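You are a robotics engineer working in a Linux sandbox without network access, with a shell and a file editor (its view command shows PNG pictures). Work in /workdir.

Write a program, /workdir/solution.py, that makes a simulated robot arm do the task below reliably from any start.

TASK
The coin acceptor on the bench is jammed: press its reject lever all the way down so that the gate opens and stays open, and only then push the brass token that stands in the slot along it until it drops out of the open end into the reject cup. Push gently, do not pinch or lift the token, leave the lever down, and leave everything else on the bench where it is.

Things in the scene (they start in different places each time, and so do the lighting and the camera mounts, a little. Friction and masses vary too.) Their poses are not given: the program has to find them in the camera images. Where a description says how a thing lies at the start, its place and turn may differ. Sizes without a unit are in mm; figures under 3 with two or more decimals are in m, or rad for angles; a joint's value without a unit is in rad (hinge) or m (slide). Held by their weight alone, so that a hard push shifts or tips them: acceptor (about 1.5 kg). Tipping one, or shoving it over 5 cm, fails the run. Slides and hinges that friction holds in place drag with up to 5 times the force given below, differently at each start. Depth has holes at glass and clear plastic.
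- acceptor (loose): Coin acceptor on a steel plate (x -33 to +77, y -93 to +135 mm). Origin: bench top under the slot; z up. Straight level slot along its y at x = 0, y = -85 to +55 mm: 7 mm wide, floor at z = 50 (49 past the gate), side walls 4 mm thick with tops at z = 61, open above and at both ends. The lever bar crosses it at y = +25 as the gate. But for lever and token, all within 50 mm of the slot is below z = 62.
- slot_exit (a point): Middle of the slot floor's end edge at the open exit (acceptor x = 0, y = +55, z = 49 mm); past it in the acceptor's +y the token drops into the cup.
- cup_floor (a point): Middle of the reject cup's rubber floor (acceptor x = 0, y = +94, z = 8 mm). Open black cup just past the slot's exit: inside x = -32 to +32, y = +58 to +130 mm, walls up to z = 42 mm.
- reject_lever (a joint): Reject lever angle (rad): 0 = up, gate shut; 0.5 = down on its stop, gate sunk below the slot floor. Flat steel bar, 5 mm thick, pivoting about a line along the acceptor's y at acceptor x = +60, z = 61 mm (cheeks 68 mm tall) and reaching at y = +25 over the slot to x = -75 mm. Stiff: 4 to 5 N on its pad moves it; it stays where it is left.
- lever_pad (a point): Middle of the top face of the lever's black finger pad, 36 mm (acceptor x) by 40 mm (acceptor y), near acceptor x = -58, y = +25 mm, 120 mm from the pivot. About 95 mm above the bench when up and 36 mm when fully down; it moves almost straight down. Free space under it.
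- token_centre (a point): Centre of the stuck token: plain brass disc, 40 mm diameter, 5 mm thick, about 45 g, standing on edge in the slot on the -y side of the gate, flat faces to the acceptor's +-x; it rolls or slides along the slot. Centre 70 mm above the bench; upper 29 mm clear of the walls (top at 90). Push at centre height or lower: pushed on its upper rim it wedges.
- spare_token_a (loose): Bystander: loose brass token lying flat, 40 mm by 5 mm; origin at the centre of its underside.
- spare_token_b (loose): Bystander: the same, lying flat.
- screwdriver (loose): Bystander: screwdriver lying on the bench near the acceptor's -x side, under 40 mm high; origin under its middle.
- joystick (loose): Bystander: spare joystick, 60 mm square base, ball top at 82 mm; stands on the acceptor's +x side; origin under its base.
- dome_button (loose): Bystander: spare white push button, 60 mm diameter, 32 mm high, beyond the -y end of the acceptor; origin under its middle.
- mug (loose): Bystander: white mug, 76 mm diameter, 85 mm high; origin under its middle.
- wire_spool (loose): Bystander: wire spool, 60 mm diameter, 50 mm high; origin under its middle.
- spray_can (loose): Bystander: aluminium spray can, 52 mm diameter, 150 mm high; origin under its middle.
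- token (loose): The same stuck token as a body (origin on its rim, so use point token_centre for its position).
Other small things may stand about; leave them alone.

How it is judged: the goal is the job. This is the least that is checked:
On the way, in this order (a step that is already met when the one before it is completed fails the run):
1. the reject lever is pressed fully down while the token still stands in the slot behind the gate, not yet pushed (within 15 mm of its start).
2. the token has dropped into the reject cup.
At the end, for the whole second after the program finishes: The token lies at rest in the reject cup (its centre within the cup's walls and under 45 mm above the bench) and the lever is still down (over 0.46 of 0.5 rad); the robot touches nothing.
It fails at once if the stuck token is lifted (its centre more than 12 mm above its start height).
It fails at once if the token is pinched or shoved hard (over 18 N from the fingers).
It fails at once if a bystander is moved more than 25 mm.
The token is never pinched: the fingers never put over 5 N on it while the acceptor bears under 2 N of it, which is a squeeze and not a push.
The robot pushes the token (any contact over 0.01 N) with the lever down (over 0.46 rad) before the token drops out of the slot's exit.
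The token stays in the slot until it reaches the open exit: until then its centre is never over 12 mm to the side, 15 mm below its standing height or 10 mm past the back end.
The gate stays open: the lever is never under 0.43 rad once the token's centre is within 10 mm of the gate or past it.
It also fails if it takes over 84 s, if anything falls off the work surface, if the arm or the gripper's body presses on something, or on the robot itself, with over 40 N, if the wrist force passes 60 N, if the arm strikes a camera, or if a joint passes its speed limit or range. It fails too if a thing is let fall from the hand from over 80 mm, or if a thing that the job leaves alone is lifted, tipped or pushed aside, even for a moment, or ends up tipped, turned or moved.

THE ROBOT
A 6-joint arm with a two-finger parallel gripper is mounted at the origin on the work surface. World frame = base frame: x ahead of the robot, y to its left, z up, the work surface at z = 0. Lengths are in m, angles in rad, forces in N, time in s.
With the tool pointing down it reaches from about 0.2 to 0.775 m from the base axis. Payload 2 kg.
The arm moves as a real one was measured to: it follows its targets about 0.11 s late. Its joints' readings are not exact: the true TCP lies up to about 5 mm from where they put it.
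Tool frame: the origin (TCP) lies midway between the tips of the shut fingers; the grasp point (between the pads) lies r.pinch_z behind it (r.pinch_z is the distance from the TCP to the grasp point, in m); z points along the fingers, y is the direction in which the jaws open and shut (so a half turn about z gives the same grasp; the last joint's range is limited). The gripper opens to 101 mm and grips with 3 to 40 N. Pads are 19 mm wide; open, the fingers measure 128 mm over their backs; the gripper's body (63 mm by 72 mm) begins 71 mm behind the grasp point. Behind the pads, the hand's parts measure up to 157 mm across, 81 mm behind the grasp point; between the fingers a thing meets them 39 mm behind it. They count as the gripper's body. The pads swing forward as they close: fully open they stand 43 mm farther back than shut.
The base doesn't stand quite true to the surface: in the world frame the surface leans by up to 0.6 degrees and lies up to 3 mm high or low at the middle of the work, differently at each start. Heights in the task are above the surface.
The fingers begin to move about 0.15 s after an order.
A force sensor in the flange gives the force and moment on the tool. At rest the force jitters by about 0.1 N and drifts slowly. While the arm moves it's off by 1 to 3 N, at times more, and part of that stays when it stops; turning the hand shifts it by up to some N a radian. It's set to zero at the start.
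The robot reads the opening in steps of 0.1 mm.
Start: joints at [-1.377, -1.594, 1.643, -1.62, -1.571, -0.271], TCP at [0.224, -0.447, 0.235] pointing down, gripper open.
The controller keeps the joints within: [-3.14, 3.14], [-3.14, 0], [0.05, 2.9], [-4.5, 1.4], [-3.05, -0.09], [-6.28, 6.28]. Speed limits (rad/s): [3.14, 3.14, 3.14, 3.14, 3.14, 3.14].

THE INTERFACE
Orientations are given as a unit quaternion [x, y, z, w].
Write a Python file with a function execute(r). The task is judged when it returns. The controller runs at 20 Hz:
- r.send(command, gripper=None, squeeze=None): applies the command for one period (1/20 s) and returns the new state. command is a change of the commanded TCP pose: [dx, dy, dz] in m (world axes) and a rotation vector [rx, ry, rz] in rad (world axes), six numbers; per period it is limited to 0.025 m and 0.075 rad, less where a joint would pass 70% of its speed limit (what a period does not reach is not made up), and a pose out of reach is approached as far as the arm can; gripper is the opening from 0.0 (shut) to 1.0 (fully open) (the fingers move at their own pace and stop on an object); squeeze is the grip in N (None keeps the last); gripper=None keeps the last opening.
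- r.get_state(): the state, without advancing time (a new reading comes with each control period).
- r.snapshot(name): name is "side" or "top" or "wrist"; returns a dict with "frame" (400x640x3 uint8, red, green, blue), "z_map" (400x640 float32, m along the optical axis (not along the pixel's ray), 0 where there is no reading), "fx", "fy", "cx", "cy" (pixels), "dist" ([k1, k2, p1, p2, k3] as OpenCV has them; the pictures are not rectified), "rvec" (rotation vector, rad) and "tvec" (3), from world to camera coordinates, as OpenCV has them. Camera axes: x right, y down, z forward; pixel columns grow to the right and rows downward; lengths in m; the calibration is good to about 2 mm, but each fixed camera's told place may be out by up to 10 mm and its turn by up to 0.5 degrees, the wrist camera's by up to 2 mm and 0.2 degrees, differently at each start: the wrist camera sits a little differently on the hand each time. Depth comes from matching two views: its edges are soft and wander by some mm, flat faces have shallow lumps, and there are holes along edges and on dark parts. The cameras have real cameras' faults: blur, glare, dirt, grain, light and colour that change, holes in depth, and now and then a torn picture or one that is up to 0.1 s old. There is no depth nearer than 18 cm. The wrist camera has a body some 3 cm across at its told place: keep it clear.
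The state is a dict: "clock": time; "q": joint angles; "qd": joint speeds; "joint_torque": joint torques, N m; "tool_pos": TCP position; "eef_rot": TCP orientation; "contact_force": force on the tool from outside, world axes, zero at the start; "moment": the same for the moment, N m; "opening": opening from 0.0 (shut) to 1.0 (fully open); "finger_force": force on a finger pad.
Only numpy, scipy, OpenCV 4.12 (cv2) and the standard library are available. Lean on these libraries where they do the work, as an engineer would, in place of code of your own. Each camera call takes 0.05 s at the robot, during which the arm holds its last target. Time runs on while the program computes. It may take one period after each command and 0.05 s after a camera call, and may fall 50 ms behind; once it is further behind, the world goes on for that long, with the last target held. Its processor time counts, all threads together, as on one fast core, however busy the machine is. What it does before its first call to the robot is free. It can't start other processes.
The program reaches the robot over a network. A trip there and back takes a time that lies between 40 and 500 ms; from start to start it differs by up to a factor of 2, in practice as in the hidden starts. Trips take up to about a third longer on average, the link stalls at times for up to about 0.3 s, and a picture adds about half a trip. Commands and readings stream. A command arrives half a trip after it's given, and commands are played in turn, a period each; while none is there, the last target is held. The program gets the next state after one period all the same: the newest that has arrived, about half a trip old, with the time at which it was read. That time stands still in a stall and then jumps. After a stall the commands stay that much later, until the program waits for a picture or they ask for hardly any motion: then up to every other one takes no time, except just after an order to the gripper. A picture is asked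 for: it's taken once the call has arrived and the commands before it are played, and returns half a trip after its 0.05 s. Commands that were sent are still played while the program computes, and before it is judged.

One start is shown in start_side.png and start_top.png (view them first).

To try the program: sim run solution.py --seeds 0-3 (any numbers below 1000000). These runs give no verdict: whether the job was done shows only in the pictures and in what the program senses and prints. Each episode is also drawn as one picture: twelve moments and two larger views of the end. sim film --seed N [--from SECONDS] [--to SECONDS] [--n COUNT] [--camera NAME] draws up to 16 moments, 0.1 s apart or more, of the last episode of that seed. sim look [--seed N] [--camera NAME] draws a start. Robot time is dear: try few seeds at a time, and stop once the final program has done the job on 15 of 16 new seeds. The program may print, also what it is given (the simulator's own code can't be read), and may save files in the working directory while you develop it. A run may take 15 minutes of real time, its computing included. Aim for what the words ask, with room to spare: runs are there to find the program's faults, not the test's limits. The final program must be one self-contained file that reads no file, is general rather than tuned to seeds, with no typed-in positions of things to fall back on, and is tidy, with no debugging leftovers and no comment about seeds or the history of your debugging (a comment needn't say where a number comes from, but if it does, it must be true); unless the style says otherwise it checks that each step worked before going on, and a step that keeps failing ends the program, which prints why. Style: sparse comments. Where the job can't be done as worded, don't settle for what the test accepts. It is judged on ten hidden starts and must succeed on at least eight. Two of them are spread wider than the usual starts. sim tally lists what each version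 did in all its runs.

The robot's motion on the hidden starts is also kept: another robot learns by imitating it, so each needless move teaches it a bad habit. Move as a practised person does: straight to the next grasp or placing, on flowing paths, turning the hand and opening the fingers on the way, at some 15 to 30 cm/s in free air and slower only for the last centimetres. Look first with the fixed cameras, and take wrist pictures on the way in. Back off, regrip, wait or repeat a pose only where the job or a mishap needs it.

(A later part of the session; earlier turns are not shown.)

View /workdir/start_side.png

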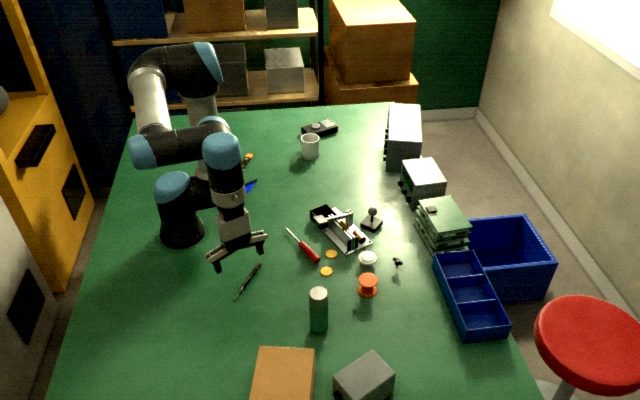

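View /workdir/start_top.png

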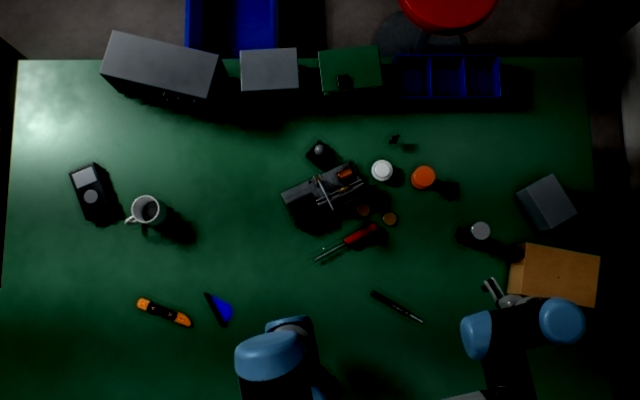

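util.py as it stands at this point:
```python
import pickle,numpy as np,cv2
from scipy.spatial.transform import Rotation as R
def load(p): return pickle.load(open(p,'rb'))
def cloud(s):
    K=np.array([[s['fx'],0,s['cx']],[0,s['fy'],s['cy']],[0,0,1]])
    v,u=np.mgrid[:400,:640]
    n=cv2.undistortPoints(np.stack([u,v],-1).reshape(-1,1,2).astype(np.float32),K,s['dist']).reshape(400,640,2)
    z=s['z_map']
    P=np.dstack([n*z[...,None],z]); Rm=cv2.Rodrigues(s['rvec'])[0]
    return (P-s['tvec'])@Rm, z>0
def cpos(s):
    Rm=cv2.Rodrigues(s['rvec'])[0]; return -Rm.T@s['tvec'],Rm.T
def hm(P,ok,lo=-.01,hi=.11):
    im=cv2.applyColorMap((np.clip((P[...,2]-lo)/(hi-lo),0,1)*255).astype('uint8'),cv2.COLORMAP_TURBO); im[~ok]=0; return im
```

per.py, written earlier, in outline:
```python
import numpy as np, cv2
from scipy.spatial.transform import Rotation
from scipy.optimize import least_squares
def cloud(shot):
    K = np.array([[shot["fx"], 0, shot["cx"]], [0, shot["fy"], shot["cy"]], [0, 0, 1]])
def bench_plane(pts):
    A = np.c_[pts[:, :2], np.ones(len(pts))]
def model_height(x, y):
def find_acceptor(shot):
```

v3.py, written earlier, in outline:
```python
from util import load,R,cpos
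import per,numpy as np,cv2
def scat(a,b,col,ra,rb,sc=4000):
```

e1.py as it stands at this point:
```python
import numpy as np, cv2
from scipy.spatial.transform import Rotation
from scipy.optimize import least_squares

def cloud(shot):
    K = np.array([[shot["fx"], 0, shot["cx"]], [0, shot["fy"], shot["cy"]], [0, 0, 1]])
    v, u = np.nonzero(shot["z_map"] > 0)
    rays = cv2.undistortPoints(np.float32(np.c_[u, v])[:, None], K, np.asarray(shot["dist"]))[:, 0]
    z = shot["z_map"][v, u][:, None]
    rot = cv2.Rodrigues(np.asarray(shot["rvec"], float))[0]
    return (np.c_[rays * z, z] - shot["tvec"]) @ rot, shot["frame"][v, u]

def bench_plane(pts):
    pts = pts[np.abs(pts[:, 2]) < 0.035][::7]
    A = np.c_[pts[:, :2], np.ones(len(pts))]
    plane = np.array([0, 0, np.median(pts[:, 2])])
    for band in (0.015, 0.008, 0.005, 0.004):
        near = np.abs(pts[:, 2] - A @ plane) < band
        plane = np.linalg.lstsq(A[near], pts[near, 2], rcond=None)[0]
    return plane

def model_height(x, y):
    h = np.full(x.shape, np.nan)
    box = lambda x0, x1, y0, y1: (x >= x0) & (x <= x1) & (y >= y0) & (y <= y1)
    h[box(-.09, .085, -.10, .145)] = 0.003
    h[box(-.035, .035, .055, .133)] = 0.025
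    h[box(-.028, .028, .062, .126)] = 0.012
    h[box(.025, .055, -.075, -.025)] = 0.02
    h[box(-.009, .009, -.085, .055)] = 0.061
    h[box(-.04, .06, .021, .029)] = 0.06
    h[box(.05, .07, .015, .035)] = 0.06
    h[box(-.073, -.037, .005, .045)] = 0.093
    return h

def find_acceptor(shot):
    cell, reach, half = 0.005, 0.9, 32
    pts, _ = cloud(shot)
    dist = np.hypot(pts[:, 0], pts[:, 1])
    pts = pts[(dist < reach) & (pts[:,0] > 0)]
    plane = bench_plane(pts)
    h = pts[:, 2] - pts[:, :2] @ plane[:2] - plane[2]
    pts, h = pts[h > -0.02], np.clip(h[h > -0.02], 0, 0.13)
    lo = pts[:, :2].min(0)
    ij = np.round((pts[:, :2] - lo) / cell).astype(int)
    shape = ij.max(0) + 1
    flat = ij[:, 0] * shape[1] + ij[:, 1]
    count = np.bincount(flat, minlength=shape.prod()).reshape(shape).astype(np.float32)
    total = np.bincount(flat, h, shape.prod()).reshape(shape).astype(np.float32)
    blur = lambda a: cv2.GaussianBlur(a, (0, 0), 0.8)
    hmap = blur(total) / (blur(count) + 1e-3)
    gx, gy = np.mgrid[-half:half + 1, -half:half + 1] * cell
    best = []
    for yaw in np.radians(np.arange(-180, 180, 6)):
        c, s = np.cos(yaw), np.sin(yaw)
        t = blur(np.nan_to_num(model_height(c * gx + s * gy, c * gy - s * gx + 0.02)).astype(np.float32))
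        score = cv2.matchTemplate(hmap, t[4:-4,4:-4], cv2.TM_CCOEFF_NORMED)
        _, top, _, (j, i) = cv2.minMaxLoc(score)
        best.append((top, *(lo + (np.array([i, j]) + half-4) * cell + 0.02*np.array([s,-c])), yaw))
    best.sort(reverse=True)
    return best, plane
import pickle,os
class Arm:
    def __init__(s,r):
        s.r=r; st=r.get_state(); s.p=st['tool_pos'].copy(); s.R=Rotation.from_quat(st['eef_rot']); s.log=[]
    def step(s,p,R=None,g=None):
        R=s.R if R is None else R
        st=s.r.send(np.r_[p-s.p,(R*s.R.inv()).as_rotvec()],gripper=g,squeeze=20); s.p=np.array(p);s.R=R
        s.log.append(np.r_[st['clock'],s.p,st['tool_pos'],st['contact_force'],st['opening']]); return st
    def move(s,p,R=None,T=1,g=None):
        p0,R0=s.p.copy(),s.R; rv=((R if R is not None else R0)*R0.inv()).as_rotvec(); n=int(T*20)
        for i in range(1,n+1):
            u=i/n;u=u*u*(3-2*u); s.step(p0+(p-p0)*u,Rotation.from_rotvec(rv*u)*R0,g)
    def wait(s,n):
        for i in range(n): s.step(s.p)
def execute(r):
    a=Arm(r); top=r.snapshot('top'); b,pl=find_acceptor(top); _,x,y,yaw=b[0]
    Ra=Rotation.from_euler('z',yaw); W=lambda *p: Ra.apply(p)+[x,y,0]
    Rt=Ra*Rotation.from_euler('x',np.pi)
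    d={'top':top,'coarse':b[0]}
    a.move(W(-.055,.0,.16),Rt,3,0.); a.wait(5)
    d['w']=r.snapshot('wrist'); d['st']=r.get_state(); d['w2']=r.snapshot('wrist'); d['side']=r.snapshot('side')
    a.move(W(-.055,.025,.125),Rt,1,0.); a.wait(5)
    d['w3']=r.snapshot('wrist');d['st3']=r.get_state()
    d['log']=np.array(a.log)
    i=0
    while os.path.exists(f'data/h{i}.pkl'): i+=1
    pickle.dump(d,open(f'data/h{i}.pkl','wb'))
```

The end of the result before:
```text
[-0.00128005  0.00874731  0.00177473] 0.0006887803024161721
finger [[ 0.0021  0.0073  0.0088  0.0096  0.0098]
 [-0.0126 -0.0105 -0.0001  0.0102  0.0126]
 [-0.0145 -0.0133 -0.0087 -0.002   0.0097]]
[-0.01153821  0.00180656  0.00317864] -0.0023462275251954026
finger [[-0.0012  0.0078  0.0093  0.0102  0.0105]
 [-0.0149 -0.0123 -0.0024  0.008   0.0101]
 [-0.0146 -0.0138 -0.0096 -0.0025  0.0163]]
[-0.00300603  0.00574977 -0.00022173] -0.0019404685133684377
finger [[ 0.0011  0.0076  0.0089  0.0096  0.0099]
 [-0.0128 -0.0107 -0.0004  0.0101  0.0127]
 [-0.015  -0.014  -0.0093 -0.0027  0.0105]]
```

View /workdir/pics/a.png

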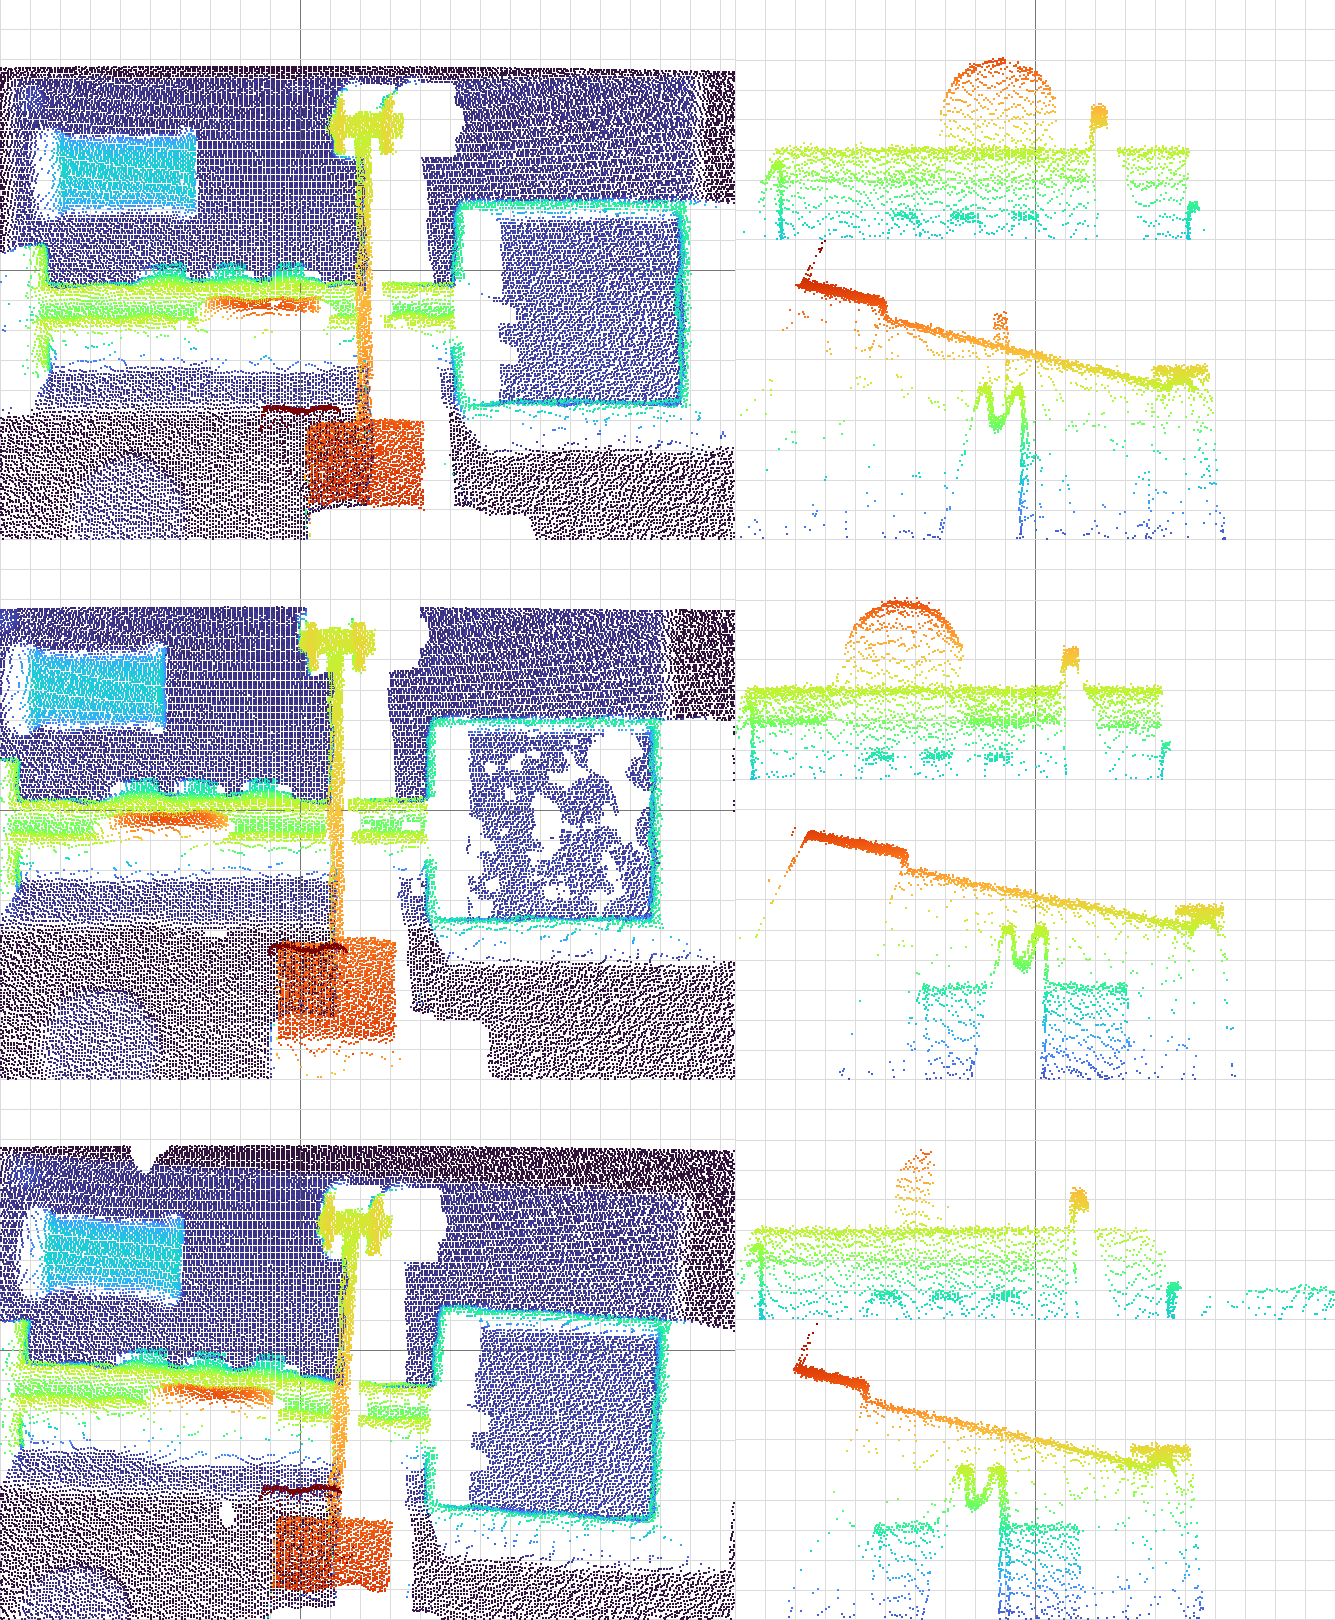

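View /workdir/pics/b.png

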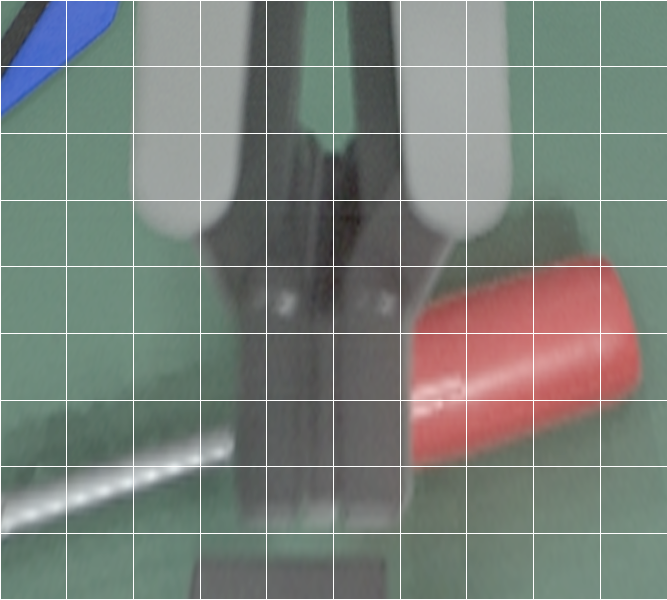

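```bash
cd /workdir; cat >> per.py <<'E'

class Frame:
    def __init__(self, x, y, yaw, plane):
        self.pose, self.plane = np.array([x, y, yaw]), plane
        up = np.array([-plane[0], -plane[1], 1.0])
        self.rot = Rotation.align_vectors(up, [0, 0, 1])[0] * Rotation.from_euler("z", yaw)
        self.origin = np.array([x, y, plane @ [x, y, 1]])
    def world(self, *p): return self.rot.apply(p) + self.origin
    def local(self, p): return self.rot.inv().apply(p - self.origin)

def box_distance(p, lo, hi):
    lo, hi = np.array(lo), np.array(hi)
    q = np.abs(p - (lo + hi) / 2) - (hi - lo) / 2
    return np.linalg.norm(np.maximum(q, 0), axis=1) + np.minimum(q.max(1), 0)

def lever_distance(p, angle):
    q = lever_frame(p, angle)
    return np.minimum(box_distance(q, (0, .0225, -.004), (.135, .0275, .002)), box_distance(q, (.102, .005, .002), (.138, .045, .008)))

def body_distance(p):
    slot = box_distance(p, (-.0075, -.085, 0), (.0075, .055, .061))
    cup = np.abs(np.maximum(np.abs(p[:, 0]) - .0335, np.abs(p[:, 1] - .094) - .0375))
    cup = np.hypot(np.maximum(cup - .0015, 0), np.maximum(p[:, 2] - .042, 0))
    return np.minimum(slot, cup)

def refine(shot, guess):
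    pts, _ = cloud(shot)
    pts = pts[np.linalg.norm(pts[:, :2] - guess.origin[:2], axis=1) < .25]
    frame = Frame(*guess.pose, bench_plane(pts))
    p = frame.local(pts)
    keep = (np.abs(p[:, 0]+.01) < .09) & (np.abs(p[:, 1] - .025) < .135) & (p[:, 2] > .036) & (p[:, 2] < .11)
    p = p[keep][::3]
    def residual(v):
        q = Rotation.from_euler("z", -v[2]).apply(p - [v[0], v[1], v[3]])
        return np.minimum(body_distance(q), lever_distance(q, 0.22))
    v = np.zeros(4)
    for scale in (.006, .0015):
        fit = least_squares(residual, v, loss="cauchy", f_scale=scale, x_scale=[1, 1, 10, 1], max_nfev=25, xtol=1e-4, ftol=1e-4)
        v = fit.x
    o = frame.world(v[0], v[1], 0)
    return Frame(o[0], o[1], frame.pose[2] + v[2], frame.plane + [0, 0, v[3]]), np.mean(np.abs(fit.fun) < .002), pts, v
E
cat > t2.py <<'E'
from util import load
from per import *
from v3 import scat,turbo
import time
rng=np.random.default_rng(0);rows=[]
for i in range(3):
  d=load(f'data/h{i}.pkl')
  for k in ['w2','w3','w']+['w']*6:
    g=np.array(d['coarse'][1:])+rng.uniform(-1,1,3)*[.012,.012,.08]
    t=time.process_time();f,q,pts,v=refine(d[k],Frame(*g,np.zeros(3)));t=time.process_time()-t
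    print(i,k,(f.origin*1000).round(1),np.degrees(f.pose[2]).round(2),round(q,2),v[3].round(4),round(t,2))
  Q=f.local(pts);k=(abs(Q[:,0])<.004);k2=abs(Q[:,1]-.025)<.02;L=lever_frame(Q[k2],.22)
  rows.append(np.hstack([scat(Q[:,1],Q[:,0],turbo(Q[:,2]),(-.1,.145),(-.09,.09),3000),np.vstack([scat(Q[k,1],Q[k,2],turbo(Q[k,2]),(-.1,.1),(.03,.11),3000),scat(L[:,0],L[:,2],turbo(Q[k2,2]),(-.03,.17),(-.06,.04),3000)])[:540]]))
cv2.imwrite('pics/a.png',np.vstack(rows))
E
OMP_NUM_THREADS=1 python3 t2.py
```

View /workdir/pics/a.png

```text
0 w2 [544.8 -41.5   4.7] -23.81 0.61 0.0039 0.1
0 w3 [545.8 -42.2  -0.6] -23.19 0.65 -0.0015 0.08
0 w [544.8 -41.7   4.6] -23.75 0.62 0.0039 0.09
0 w [544.9 -41.6   4.6] -23.76 0.62 0.0039 0.09
0 w [544.9 -41.6   4.6] -23.77 0.62 0.0039 0.07
0 w [545.4 -41.6  -0.9] -23.16 0.68 -0.0017 0.07
0 w [544.9 -41.7   4.6] -23.74 0.62 0.0039 0.08
0 w [545.5 -41.6  -0.9] -23.13 0.68 -0.0017 0.07
0 w [544.9 -41.6   4.6] -23.76 0.62 0.0039 0.09
1 w2 [511.7 174.   -3.1] 24.64 0.66 -0.0007 0.07
1 w3 [512.  173.7  -3. ] 24.44 0.64 -0.0007 0.07
1 w [511.6 173.8  -3.1] 24.64 0.67 -0.0007 0.07
1 w [511.6 173.9  -3.1] 24.62 0.67 -0.0007 0.07
1 w [511.6 173.8  -3.1] 24.64 0.67 -0.0007 0.07
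1 w [511.6 173.9  -3.1] 24.58 0.66 -0.0007 0.07
1 w [511.5 174.   -3.1] 24.61 0.67 -0.0007 0.07
1 w [511.6 174.   -3.1] 24.65 0.67 -0.0007 0.09
1 w [511.5 174.   -3. ] 24.64 0.66 -0.0007 0.08
2 w2 [547.9  -7.1   1.1] -19.94 0.6 0.0031 0.09
2 w3 [548.7  -7.4  -3.5] -19.47 0.64 -0.0019 0.09
2 w [547.9  -6.9   1.2] -20.14 0.6 0.0031 0.09
2 w [547.8  -6.9   1.2] -20.2 0.6 0.0032 0.08
2 w [548.   -7.    1.2] -20.15 0.6 0.0031 0.07
2 w [547.9  -7.3   1.1] -19.93 0.6 0.003 0.09
2 w [547.8  -7.2   1.1] -20.03 0.6 0.003 0.09
2 w [547.9  -7.3   1.1] -19.99 0.6 0.003 0.1
2 w [548.2  -6.7  -3.9] -19.53 0.65 -0.002 0.08
```

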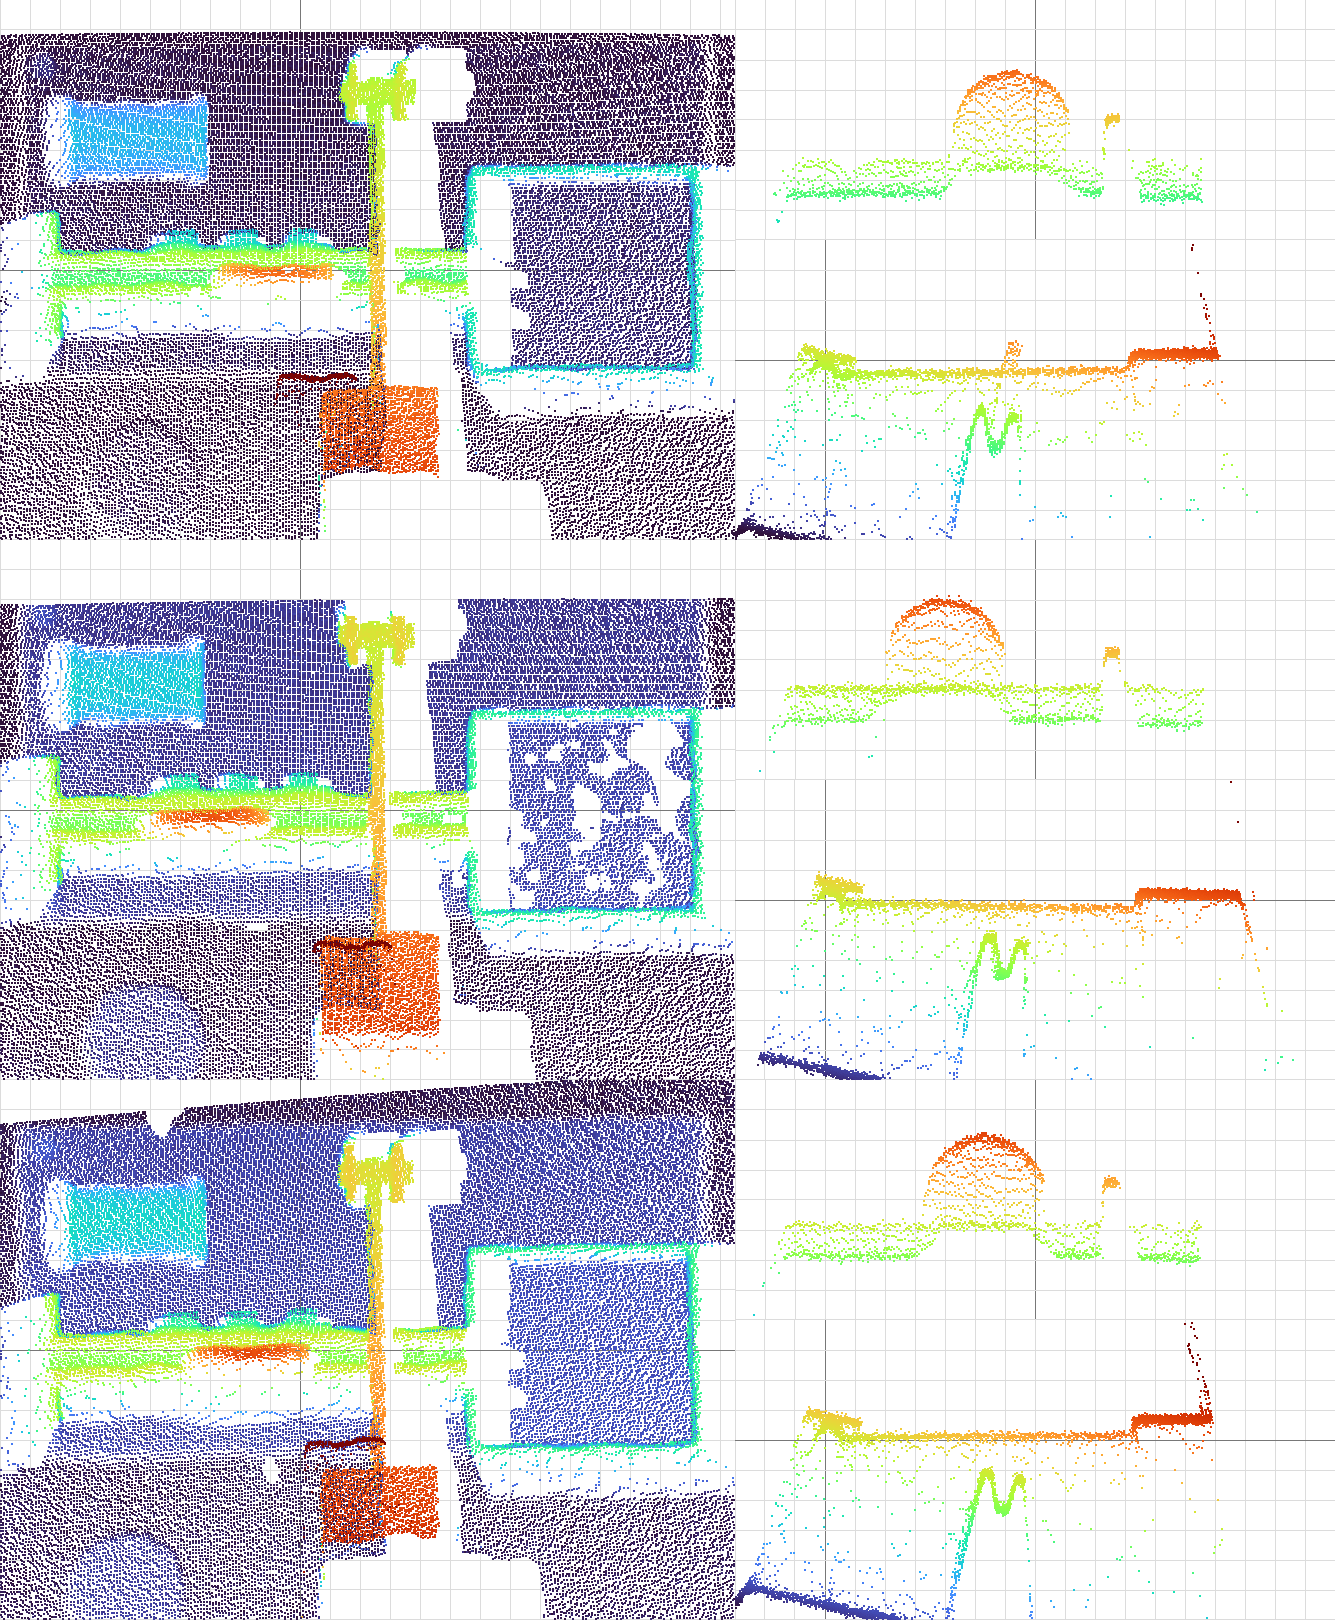

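```bash
cd /workdir; python3 - <<'E'
import re
s=open('per.py').read()
s=s.replace("(0, .0225, -.004), (.135, .0275, .002)","(0, .0225, -.010), (.135, .0275, .0)").replace("(.102, .005, .002), (.138, .045, .008)","(.102, .005, -.01), (.138, .045, .006)")
s=s.replace("p - [v[0], v[1], v[3]]","p - [v[0], v[1], 0]").replace("lever_distance(q, 0.22)","lever_distance(q, 0.237-v[3])").replace("x_scale=[1, 1, 10, 1]","x_scale=[1, 1, 10, 10]").replace("frame.plane + [0, 0, v[3]]","frame.plane")
open('per.py','w').write(s)
E
cat > t3.py <<'E'
from util import load
from per import *
for i in range(3):
  d=load(f'data/h{i}.pkl')
  for k in ['w','w2','w3']:
    f,q,pts,v=refine(d[k],Frame(*d['coarse'][1:],np.zeros(3)));Q=f.local(pts)
    b=Q[(abs(Q[:,1]-.025)<.0015)&(Q[:,2]>.058)&(Q[:,0]<.04)&(Q[:,0]>-.03)];pb=np.polyfit(.06-b[:,0],b[:,2]-.061,1)
    p=Q[(abs(Q[:,1]-.025)<.015)&(Q[:,2]>.08)&(Q[:,2]<.11)&(Q[:,0]<-.04)&(Q[:,0]>-.06)];pp=np.polyfit(.06-p[:,0],p[:,2]-.061,1)
    w=Q[(abs(abs(Q[:,0])-.0055)<.001)&(Q[:,2]>.055)&(Q[:,2]<.066)&(Q[:,1]>-.08)&(Q[:,1]<.05)]
    print(i,k,(f.origin*1000).round(1),np.degrees(f.pose[2]).round(2),round(q,2),v[3].round(3),'bar',pb.round(4),'pad',pp.round(4),np.polyval(pp,.115)+.061,'wall',np.median(w[:,2]).round(4))
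E
python3 t3.py
python3 - <<'E'
s=open('/workdir/e1.py').read()
per=open('/workdir/per.py').read()
arm=s[s.index('import pickle'):s.index('def execute')]
open('/workdir/e2.py','w').write(per+arm+'''
def execute(r):
    a=Arm(r); top=r.snapshot('top'); b,pl=find_acceptor(top); f=Frame(*b[0][1:],np.zeros(3))
    flip=Rotation.from_euler('x',np.pi)
    d={'top':top,'coarse':b[0]}
    a.move(f.world(-.05,.015,.16),f.rot*flip,3,0.); a.wait(5)
    d['w']=r.snapshot('wrist'); d['st']=r.get_state()
    f,q,pts,v=refine(d['w'],f); print(q,v)
    a.move(f.world(-.047,.025,.105),f.rot*flip,.8); 
    z=.105; F=[]
    while z>.032:
        z-=.002 if z>.049 else .00015
        st=a.step(f.world(-.047,.025,z)); 
        if z>.05: F.append(st['contact_force'][2])
        elif st['contact_force'][2]>max(F)+15: break
    a.wait(15)
    a.move(f.world(-.047,.015,.12),None,1.); a.wait(5)
    d['w3']=r.snapshot('wrist');d['st3']=r.get_state()
    L=np.array(a.log); L[:,1:4]=f.local(L[:,1:4])*1000;L[:,4:7]=f.local(L[:,4:7])*1000;L[:,7:10]=f.rot.inv().apply(L[:,7:10]);d['log']=L
    i=0
    while os.path.exists(f'data/h{i}.pkl'): i+=1
    pickle.dump(d,open(f'data/h{i}.pkl','wb'))
''')
E
sim run e2.py --seeds 3; python3 -c "
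from util import *
np.set_printoptions(suppress=True,precision=2,linewidth=150,threshold=100000)
print(load('data/h3.pkl')['log'][55:,[0,3,4,5,6,7,8,9,10]])"
```

```text
0 w [545.9 -41.5   0.7] -23.26 0.66 0.019 bar [ 0.2231 -0.0004] pad [0.2697 0.0008] 0.09280195838839128 wall 0.059
0 w2 [545.9 -41.3   0.7] -23.46 0.67 0.019 bar [0.2024 0.0005] pad [0.2639 0.0014] 0.09271178141298383 wall 0.059
0 w3 [546.3 -41.9   0.9] -23.2 0.63 0.019 bar [ 0.2232 -0.0008] pad [ 0.3226 -0.0045] 0.0935655262552059 wall 0.059
1 w [511.  174.5  -2.4] 24.64 0.67 0.055 bar [ 0.1796 -0.0004] pad [0.2289 0.0009] 0.08825410283795186 wall 0.0588
1 w2 [511.6 174.4  -2.4] 24.64 0.61 -0.074 bar [ 0.1757 -0.0003] pad [ 0.2395 -0.0004] 0.08813605617045371 wall 0.0584
1 w3 [511.2 174.4  -2.2] 24.46 0.64 0.056 bar [ 0.1996 -0.0013] pad [ 0.2682 -0.0033] 0.08856580890351906 wall 0.0591
2 w [548.8  -6.9  -1.9] -19.71 0.64 0.026 bar [ 0.4726 -0.0115] pad [ 0.2826 -0.0016] 0.09191745243811994 wall 0.0588
2 w2 [548.9  -6.5  -1.9] -19.51 0.65 0.026 bar [ 0.4381 -0.0099] pad [ 0.2879 -0.002 ] 0.09214043547699384 wall 0.0589
2 w3 [549.4  -6.8  -1.7] -19.55 0.64 0.027 bar [ 0.2335 -0.0015] pad [0.2482 0.0023] 0.09188679937222873 wall 0.0589
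seed 3: ran (16.07 s, 0.15 s of it while the program computed)
  peaks (forces smoothed over 0.04 s; joint_speed as a share of its limit): {'wrist_N': 54.48, 'joint_speed': 0.16}
  printed:
    0.6606153846153846 [-0.00480289  0.00892359 -0.00744721  0.03809397]
seed 3 drawn, picture: /workdir/pics/film_12_3.png
1 run
[[  3.37 165.17 -90.42 -52.95 177.9   -2.78  -0.48  -2.36  -0.  ]
 [  3.4  164.72 -86.91 -48.47 176.88  -3.06  -0.93  -1.    -0.  ]
 [  3.47 164.4  -80.25 -39.9  174.9   -2.     0.31  -1.11  -0.  ]
 [  3.5  164.21 -77.06 -35.84 173.98  -2.41  -1.03  -1.09  -0.  ]
 [  3.56 164.14 -71.8  -29.08 172.43  -2.7    1.18  -0.68  -0.  ]
 [  3.62 164.14 -66.24 -21.93 170.78  -2.42  -1.25  -1.58  -0.  ]
 [  3.67 164.14 -62.41 -17.03 169.67  -3.    -0.04  -1.41  -0.  ]
 [  3.73 164.14 -58.89 -12.52 168.63  -1.3    1.22  -0.27  -0.  ]
 [  3.77 164.14 -56.23  -9.09 167.83  -1.35   0.41  -0.32  -0.  ]
 [  3.83 164.14 -52.88  -4.79 166.86  -1.56   0.16  -1.22  -0.  ]
 [  4.73 163.47 -43.55   7.12 164.14  -2.94  -0.2   -0.26  -0.  ]
 [  4.78 161.6  -43.56   7.12 164.14  -2.6   -0.37  -0.32  -0.  ]
 [  4.83 158.68 -43.55   7.14 164.14  -2.73  -0.16  -0.48  -0.  ]
 [  4.88 154.9  -43.55   7.12 164.14  -2.95  -0.36  -0.19  -0.  ]
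 [  4.92 150.42 -43.55   7.13 164.14  -2.95  -0.21  -0.46  -0.  ]
 [  4.97 145.43 -43.55   7.12 164.14  -2.75  -0.08  -0.29  -0.  ]
 [  5.03 140.08 -43.57   7.13 164.13  -2.79  -0.2   -0.43  -0.  ]
 [  5.08 134.57 -43.55   7.13 164.14  -2.68  -0.36  -0.46  -0.  ]
 [  5.12 129.05 -43.55   7.13 164.13  -2.59   0.    -0.37  -0.  ]
 [  5.17 123.71 -43.55   7.13 164.12  -2.9   -0.34  -0.37  -0.  ]
 [  5.23 118.72 -43.52   7.22 163.85  -2.67  -0.23  -0.22  -0.  ]
 [  5.28 114.24 -43.54   7.4  163.16  -2.61   0.26  -0.75  -0.  ]
 [  5.32 110.46 -43.63   7.79 161.89  -1.79  -0.7    0.56  -0.  ]
 [  5.38 107.54 -43.77   8.72 158.71  -1.42  -0.74  -0.15  -0.  ]
 [  5.43 105.66 -43.96   9.7  155.5   -1.7    0.08   0.33  -0.  ]
 [  5.47 105.   -44.14  10.66 152.23  -2.08   0.18  -0.7   -0.  ]
 [  5.52 103.   -44.34  11.79 148.5   -1.94   0.2   -1.18  -0.  ]
 [  5.58 101.   -44.7   13.58 142.64  -1.36  -0.02  -0.11  -0.  ]
 [  5.62  99.   -45.03  15.18 137.32  -1.81  -0.22  -0.34  -0.  ]
 [  5.68  97.   -45.43  17.11 130.98  -2.63  -0.16   0.11  -0.  ]
 [  5.73  95.   -45.77  18.7  125.68  -2.38  -0.06   0.68  -0.  ]
 [  5.77  93.   -46.01  19.72 122.45  -2.25  -0.14  -0.17  -0.  ]
 [  5.82  91.   -46.27  21.05 118.    -1.27  -0.22  -0.79  -0.  ]
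 [  5.88  89.   -46.59  22.69 112.67  -2.87   1.42  -1.74  -0.  ]
 [  5.93  87.   -46.83  23.69 109.43  -2.04   0.79  -0.62  -0.  ]
 [  5.98  85.   -47.    24.39 107.13  -2.09   0.62  -0.44  -0.  ]
 [  6.03  83.   -47.03  24.76 105.53  -2.49   0.85  -0.36  -0.  ]
 [  6.08  81.   -46.98  24.9  103.84  -1.94   0.58  -1.04  -0.  ]
 [  6.11  79.   -46.98  24.92 102.94  -1.91   0.53   0.22  -0.  ]
 [  6.17  77.   -46.99  24.98 100.36  -2.16  -0.07  -0.02  -0.  ]
 [  6.23  75.   -47.    25.    98.02  -3.1   -0.21   0.32  -0.  ]
 [  6.28  73.   -46.99  24.99  96.03  -1.67  -0.02  -0.09  -0.  ]
 [  6.33  71.   -47.    24.98  94.04  -2.28   0.36  -1.03  -0.  ]
 [  6.38  69.   -47.01  25.    92.03  -1.56   0.6   -0.81  -0.  ]
 [  6.42  67.   -47.    25.    90.37  -1.97  -0.36  -0.42  -0.  ]
 [  6.48  65.   -47.02  24.92  88.16  -8.05   1.55  10.22   0.  ]
 [  6.53  63.   -47.15  24.85  86.26  -8.36   1.57  10.15   0.  ]
 [  6.58  61.   -47.12  24.81  84.35  -7.7    1.47   9.81   0.  ]
 [  6.62  59.   -47.12  24.8   82.69  -7.08   1.83   9.75   0.  ]
 [  6.67  57.   -47.12  24.77  81.04  -7.18   0.92   9.55   0.  ]
 [  6.73  55.   -47.13  24.77  78.36  -7.28   0.88   8.93   0.  ]
 [  6.78  53.   -47.14  24.77  76.77  -7.25   0.53   8.97   0.  ]
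 [  6.83  51.   -47.15  24.77  74.58  -8.66   0.48   8.2    0.  ]
 [  6.86  49.   -47.13  24.77  73.62  -7.95   1.04   7.73   0.  ]
 [  6.93  48.85 -47.14  24.77  70.65  -7.48   0.34   8.16   0.  ]
 [  6.98  48.7  -47.14  24.78  68.65  -7.05   0.33   8.32   0.  ]
 [  7.03  48.55 -47.14  24.78  66.98  -7.28  -0.68   7.99   0.  ]
 [  7.08  48.4  -47.15  24.76  64.65  -7.15  -0.22   8.44   0.  ]
 [  7.13  48.25 -47.12  24.78  62.67  -6.87   0.08   7.33   0.  ]
 [  7.18  48.1  -47.07  24.77  60.71  -7.39   0.75   8.9    0.  ]
 [  7.23  47.95 -47.07  24.76  58.71  -6.47  -0.32   8.41   0.  ]
 [  7.28  47.8  -47.05  24.77  56.71  -7.2   -0.41   8.72   0.  ]
 [  7.32  47.65 -47.03  24.77  55.39  -7.78   0.41   8.24   0.  ]
 [  7.32  47.5  -47.03  24.77  55.39  -7.78   0.41   8.24   0.  ]
 [  7.43  47.35 -46.77  24.72  51.05  -4.31   0.03   7.59   0.  ]
 [  7.48  47.2  -46.71  24.72  50.02  -4.12  -0.24   7.7    0.  ]
 [  7.53  47.05 -46.68  24.7   49.52  -3.47  -0.3    7.99   0.  ]
 [  7.58  46.9  -46.64  24.7   49.26  -3.65  -0.58   8.17   0.  ]
 [  7.62  46.75 -46.62  24.69  49.1   -3.55  -0.28   8.11   0.  ]
 [  7.68  46.6  -46.62  24.7   48.92  -3.72   0.19   8.79   0.  ]
 [  7.72  46.45 -46.6   24.7   48.82  -3.63  -0.26   8.61   0.  ]
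 [  7.78  46.3  -46.59  24.7   48.68  -3.51  -0.11   8.3    0.  ]
 [  7.83  46.15 -46.6   24.69  48.55  -3.53  -0.04   8.52   0.  ]
 [  7.87  46.   -46.57  24.71  48.44  -3.27  -0.18   8.52   0.  ]
 [  7.92  45.85 -46.56  24.69  48.28  -3.34  -0.27   8.57   0.  ]
 [  7.98  45.7  -46.55  24.69  48.1   -3.36   0.13   8.38   0.  ]
 [  8.02  45.55 -46.53  24.69  48.01  -3.25   0.06   8.75   0.  ]
 [  8.08  45.4  -46.53  24.69  47.82  -3.03  -0.12   8.58   0.  ]
 [  8.13  45.25 -46.51  24.7   47.67  -3.39  -0.33   8.67   0.  ]
 [  8.18  45.1  -46.51  24.7   47.55  -2.99  -0.25   8.22   0.  ]
 [  8.22  44.95 -46.51  24.69  47.41  -3.1   -0.1    8.15   0.  ]
 [  8.28  44.8  -46.49  24.69  47.23  -2.75   0.2    8.46   0.  ]
 [  8.33  44.65 -46.47  24.67  47.1   -2.55  -0.32   8.3    0.  ]
 [  8.38  44.5  -46.47  24.68  46.97  -2.76  -0.2    8.37   0.  ]
 [  8.43  44.35 -46.45  24.69  46.8   -2.56  -0.36   8.56   0.  ]
 [  8.48  44.2  -46.44  24.68  46.66  -2.67  -0.07   8.31   0.  ]
 [  8.51  44.05 -46.43  24.67  46.59  -2.7   -0.37   8.14   0.  ]
 [  8.58  43.9  -46.41  24.68  46.37  -2.31   0.17   8.06   0.  ]
 [  8.63  43.75 -46.41  24.68  46.23  -2.38   0.48   7.71   0.  ]
 [  8.68  43.6  -46.39  24.67  46.08  -2.23   0.57   8.22   0.  ]
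 [  8.72  43.45 -46.38  24.66  45.99  -2.52   0.56   8.16   0.  ]
 [  8.78  43.3  -46.37  24.67  45.8   -2.23   0.74   8.39   0.  ]
 [  8.83  43.15 -46.35  24.68  45.66  -2.25   0.59   8.65   0.  ]
 [  8.88  43.   -46.32  24.66  45.52  -2.18   0.37   8.23   0.  ]
 [  8.93  42.85 -46.31  24.66  45.41  -1.93   0.48   8.27   0.  ]
 [  8.98  42.7  -46.31  24.67  45.23  -1.25   0.45   8.35   0.  ]
 [  9.03  42.55 -46.3   24.67  45.12  -1.4    0.77   8.34   0.  ]
 [  9.08  42.4  -46.28  24.67  44.95  -1.35   1.14   8.36   0.  ]
 [  9.12  42.25 -46.26  24.66  44.87  -1.23   0.63   8.35   0.  ]
 [  9.18  42.1  -46.26  24.67  44.67  -1.47   0.69   8.68   0.  ]
 [  9.22  41.95 -46.25  24.67  44.54  -1.4    0.73   8.54   0.  ]
 [  9.28  41.8  -46.23  24.66  44.38  -1.51   0.49   8.78   0.  ]
 [  9.32  41.65 -46.23  24.65  44.25  -1.72   0.69   8.85   0.  ]
 [  9.38  41.5  -46.2   24.65  44.08  -1.56   0.63   8.46   0.  ]
 [  9.43  41.35 -46.18  24.66  43.95  -1.52   0.83   8.76   0.  ]
 [  9.47  41.2  -46.16  24.66  43.83  -1.36   0.39   8.77   0.  ]
 [  9.53  41.05 -46.17  24.66  43.65  -1.13   0.65   9.3    0.  ]
 [  9.58  40.9  -46.14  24.64  43.52  -0.79   0.57   9.     0.  ]
 [  9.61  40.75 -46.15  24.65  43.43  -1.01   0.48   9.04   0.  ]
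 [  9.68  40.6  -46.12  24.66  43.22  -0.64   0.69   8.97   0.  ]
 [  9.73  40.45 -46.09  24.65  43.1   -0.39   0.39   9.3    0.  ]
 [  9.78  40.3  -46.07  24.65  42.96  -0.35   0.6    9.19   0.  ]
 [  9.82  40.15 -46.07  24.63  42.86   0.11   0.56   9.19   0.  ]
 [  9.88  40.   -46.04  24.65  42.66  -0.03   0.34   9.51   0.  ]
 [  9.93  39.85 -46.03  24.63  42.53  -0.32   0.21   9.75   0.  ]
 [  9.98  39.7  -46.02  24.64  42.37   0.08   0.28   9.53   0.  ]
 [ 10.03  39.55 -46.    24.64  42.23   0.24   1.04   9.29   0.  ]
 [ 10.08  39.4  -45.98  24.64  42.1    0.24   0.85   9.18   0.  ]
 [ 10.12  39.25 -45.96  24.64  42.02   0.32   0.8    9.28   0.  ]
 [ 10.18  39.1  -45.94  24.64  41.82   0.67   0.68   9.68   0.  ]
 [ 10.22  38.95 -45.94  24.63  41.74   0.67   0.41   9.48   0.  ]
 [ 10.28  38.8  -45.9   24.63  41.54   0.66   0.06   9.77   0.  ]
 [ 10.31  38.65 -45.9   24.63  41.47   0.57   0.07   9.41   0.  ]
 [ 10.37  38.5  -45.89  24.63  41.3    0.39   0.51   9.09   0.  ]
 [ 10.43  38.35 -45.87  24.62  41.14   0.52   0.35   9.16   0.  ]
 [ 10.47  38.2  -45.84  24.61  41.     0.39   0.35   9.16   0.  ]
 [ 10.52  38.05 -45.82  24.63  40.88   0.64   0.49   9.62   0.  ]
 [ 10.57  37.9  -45.81  24.61  40.72   0.9    0.93   9.33   0.  ]
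 [ 10.61  37.75 -45.8   24.61  40.63   1.29   0.73   9.38   0.  ]
 [ 10.68  37.6  -45.77  24.6   40.44   1.28   0.62   9.2    0.  ]
 [ 10.72  37.45 -45.76  24.63  40.29   1.86   0.51   8.89   0.  ]
 [ 10.77  37.3  -45.73  24.62  40.18   1.81   0.44   9.27   0.  ]
 [ 10.82  37.15 -45.73  24.61  40.04   2.03   0.56   9.6    0.  ]
 [ 10.88  37.   -45.7   24.6   39.88   2.08   0.42   9.65   0.  ]
 [ 10.93  36.85 -45.68  24.6   39.71   2.21   0.66  10.02   0.  ]
 [ 10.98  36.7  -45.66  24.6   39.57   2.42   0.73   9.79   0.  ]
 [ 11.03  36.55 -45.63  24.6   39.45   2.4    0.65   9.74   0.  ]
 [ 11.08  36.4  -45.62  24.6   39.3    2.98   0.84   9.5    0.  ]
 [ 11.13  36.25 -45.6   24.6   39.15   3.13   0.7    9.76   0.  ]
 [ 11.18  36.1  -45.59  24.6   39.03   2.91   0.65   9.72   0.  ]
 [ 11.23  35.95 -45.56  24.58  38.88   2.86   0.25  10.02   0.  ]
 [ 11.28  35.8  -45.54  24.58  38.74   3.07   0.48   9.37   0.  ]
 [ 11.32  35.65 -45.53  24.6   38.62   3.14   0.43   9.22   0.  ]
 [ 11.38  35.5  -45.5   24.58  38.49   3.35   0.87   9.72   0.  ]
 [ 11.43  35.35 -45.48  24.57  38.34   2.69   1.    11.49   0.  ]
 [ 11.48  35.2  -45.44  24.57  38.26   1.3    1.32  13.34   0.  ]
 [ 11.52  35.05 -45.43  24.55  38.21   1.31   1.71  14.52   0.  ]
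 [ 11.58  34.9  -45.4   24.53  38.1   -0.29   2.25  17.59   0.  ]
 [ 11.62  34.75 -45.37  24.51  38.05  -0.79   2.69  19.1    0.  ]
 [ 11.68  34.6  -45.34  24.49  37.97  -1.86   2.86  21.36   0.  ]
 [ 11.73  34.45 -45.33  24.5   37.88  -2.72   3.22  23.57   0.  ]
 [ 11.78  34.3  -45.3   24.48  37.82  -4.05   3.36  25.77   0.  ]
 [ 11.83  34.3  -45.28  24.46  37.75  -4.77   3.7   27.81   0.  ]
 [ 11.88  34.3  -45.25  24.43  37.7   -5.34   4.37  30.17   0.  ]
 [ 11.92  34.3  -45.24  24.43  37.63  -5.79   4.63  31.36   0.  ]
 [ 11.98  34.3  -45.21  24.4   37.55  -6.89   5.28  34.2    0.  ]
 [ 12.02  34.3  -45.2   24.4   37.49  -8.01   5.4   35.83   0.  ]
 [ 12.08  34.3  -45.18  24.37  37.4   -9.26   5.89  38.76   0.  ]
 [ 12.12  34.3  -45.16  24.36  37.36  -9.73   6.3   40.35   0.  ]
 [ 12.18  34.3  -45.13  24.34  37.28 -11.24   6.65  43.3    0.  ]
 [ 12.22  34.3  -45.12  24.35  37.22 -12.01   6.89  44.59   0.  ]
 [ 12.28  34.3  -45.1   24.32  37.15 -12.76   7.39  47.34   0.  ]
 [ 12.32  34.3  -45.11  24.32  37.06 -13.63   7.69  49.03   0.  ]
 [ 12.38  34.3  -45.06  24.3   37.03 -14.55   7.95  51.2    0.  ]
 [ 12.43  34.3  -45.07  24.29  37.02 -14.73   8.01  51.24   0.  ]
 [ 12.47  34.3  -45.06  24.31  37.03 -14.88   7.71  51.44   0.  ]
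 [ 12.51  34.3  -45.05  24.29  37.03 -15.15   8.21  51.34   0.  ]
 [ 12.57  34.92 -45.07  24.3   37.02 -14.89   8.01  51.54   0.  ]
 [ 12.62  36.7  -45.07  24.29  37.01 -14.74   8.01  51.44   0.  ]
 [ 12.68  39.51 -45.06  24.3   37.02 -14.85   7.92  51.16   0.  ]
 [ 12.73  43.21 -45.06  24.29  37.01 -14.97   7.96  51.31   0.  ]
 [ 12.78  47.69 -45.08  24.3   37.   -14.89   7.9   51.21   0.  ]
 [ 12.82  52.81 -45.06  24.29  37.02 -14.73   7.97  51.42   0.  ]
 [ 12.88  58.45 -45.07  24.28  37.02 -14.79   8.05  51.14   0.  ]
 [ 12.93  64.47 -45.07  24.28  37.02 -14.95   7.91  51.19   0.  ]
 [ 12.98  70.74 -45.06  24.3   37.02 -14.78   8.    51.4    0.  ]
 [ 13.03  77.15 -45.06  24.29  37.03 -14.66   8.01  51.32   0.  ]
 [ 13.07  83.56 -45.12  24.3   37.07 -13.53   7.36  47.29   0.  ]
 [ 13.11  89.83 -45.17  24.3   37.25  -9.89   6.19  38.55   0.  ]
 [ 13.18  95.85 -45.46  24.4   38.38   3.07   1.97   5.77   0.  ]
 [ 13.22 101.49 -46.17  24.39  39.18  -2.48  -0.18  -1.75   0.  ]
 [ 13.28 106.61 -47.07  24.11  42.52  -2.51  -0.77  -1.57  -0.  ]
 [ 13.32 111.09 -47.11  23.8   45.09  -3.01  -0.62  -0.81  -0.  ]
 [ 13.38 114.79 -47.08  23.05  51.29  -1.44  -0.88  -0.25  -0.  ]
 [ 13.43 117.6  -46.97  22.45  55.99  -1.74  -0.46  -0.75  -0.  ]
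 [ 13.47 119.38 -47.02  21.99  60.11  -1.29  -0.15  -1.32  -0.  ]
 [ 13.53 120.   -47.04  21.23  66.72  -2.91  -0.06  -3.04  -0.  ]
 [ 13.58 120.   -46.99  20.48  72.88  -2.8   -0.37  -3.86  -0.  ]
 [ 13.63 120.   -46.98  19.74  79.18  -1.96   0.07  -1.17  -0.  ]
 [ 13.68 120.   -46.93  18.98  85.48  -2.42  -0.27  -0.87  -0.  ]
 [ 13.73 120.   -46.91  18.26  91.61  -3.07  -1.01  -1.57  -0.  ]
 [ 13.77 120.   -46.92  17.79  95.53  -3.39  -0.72   0.57  -0.  ]]
```

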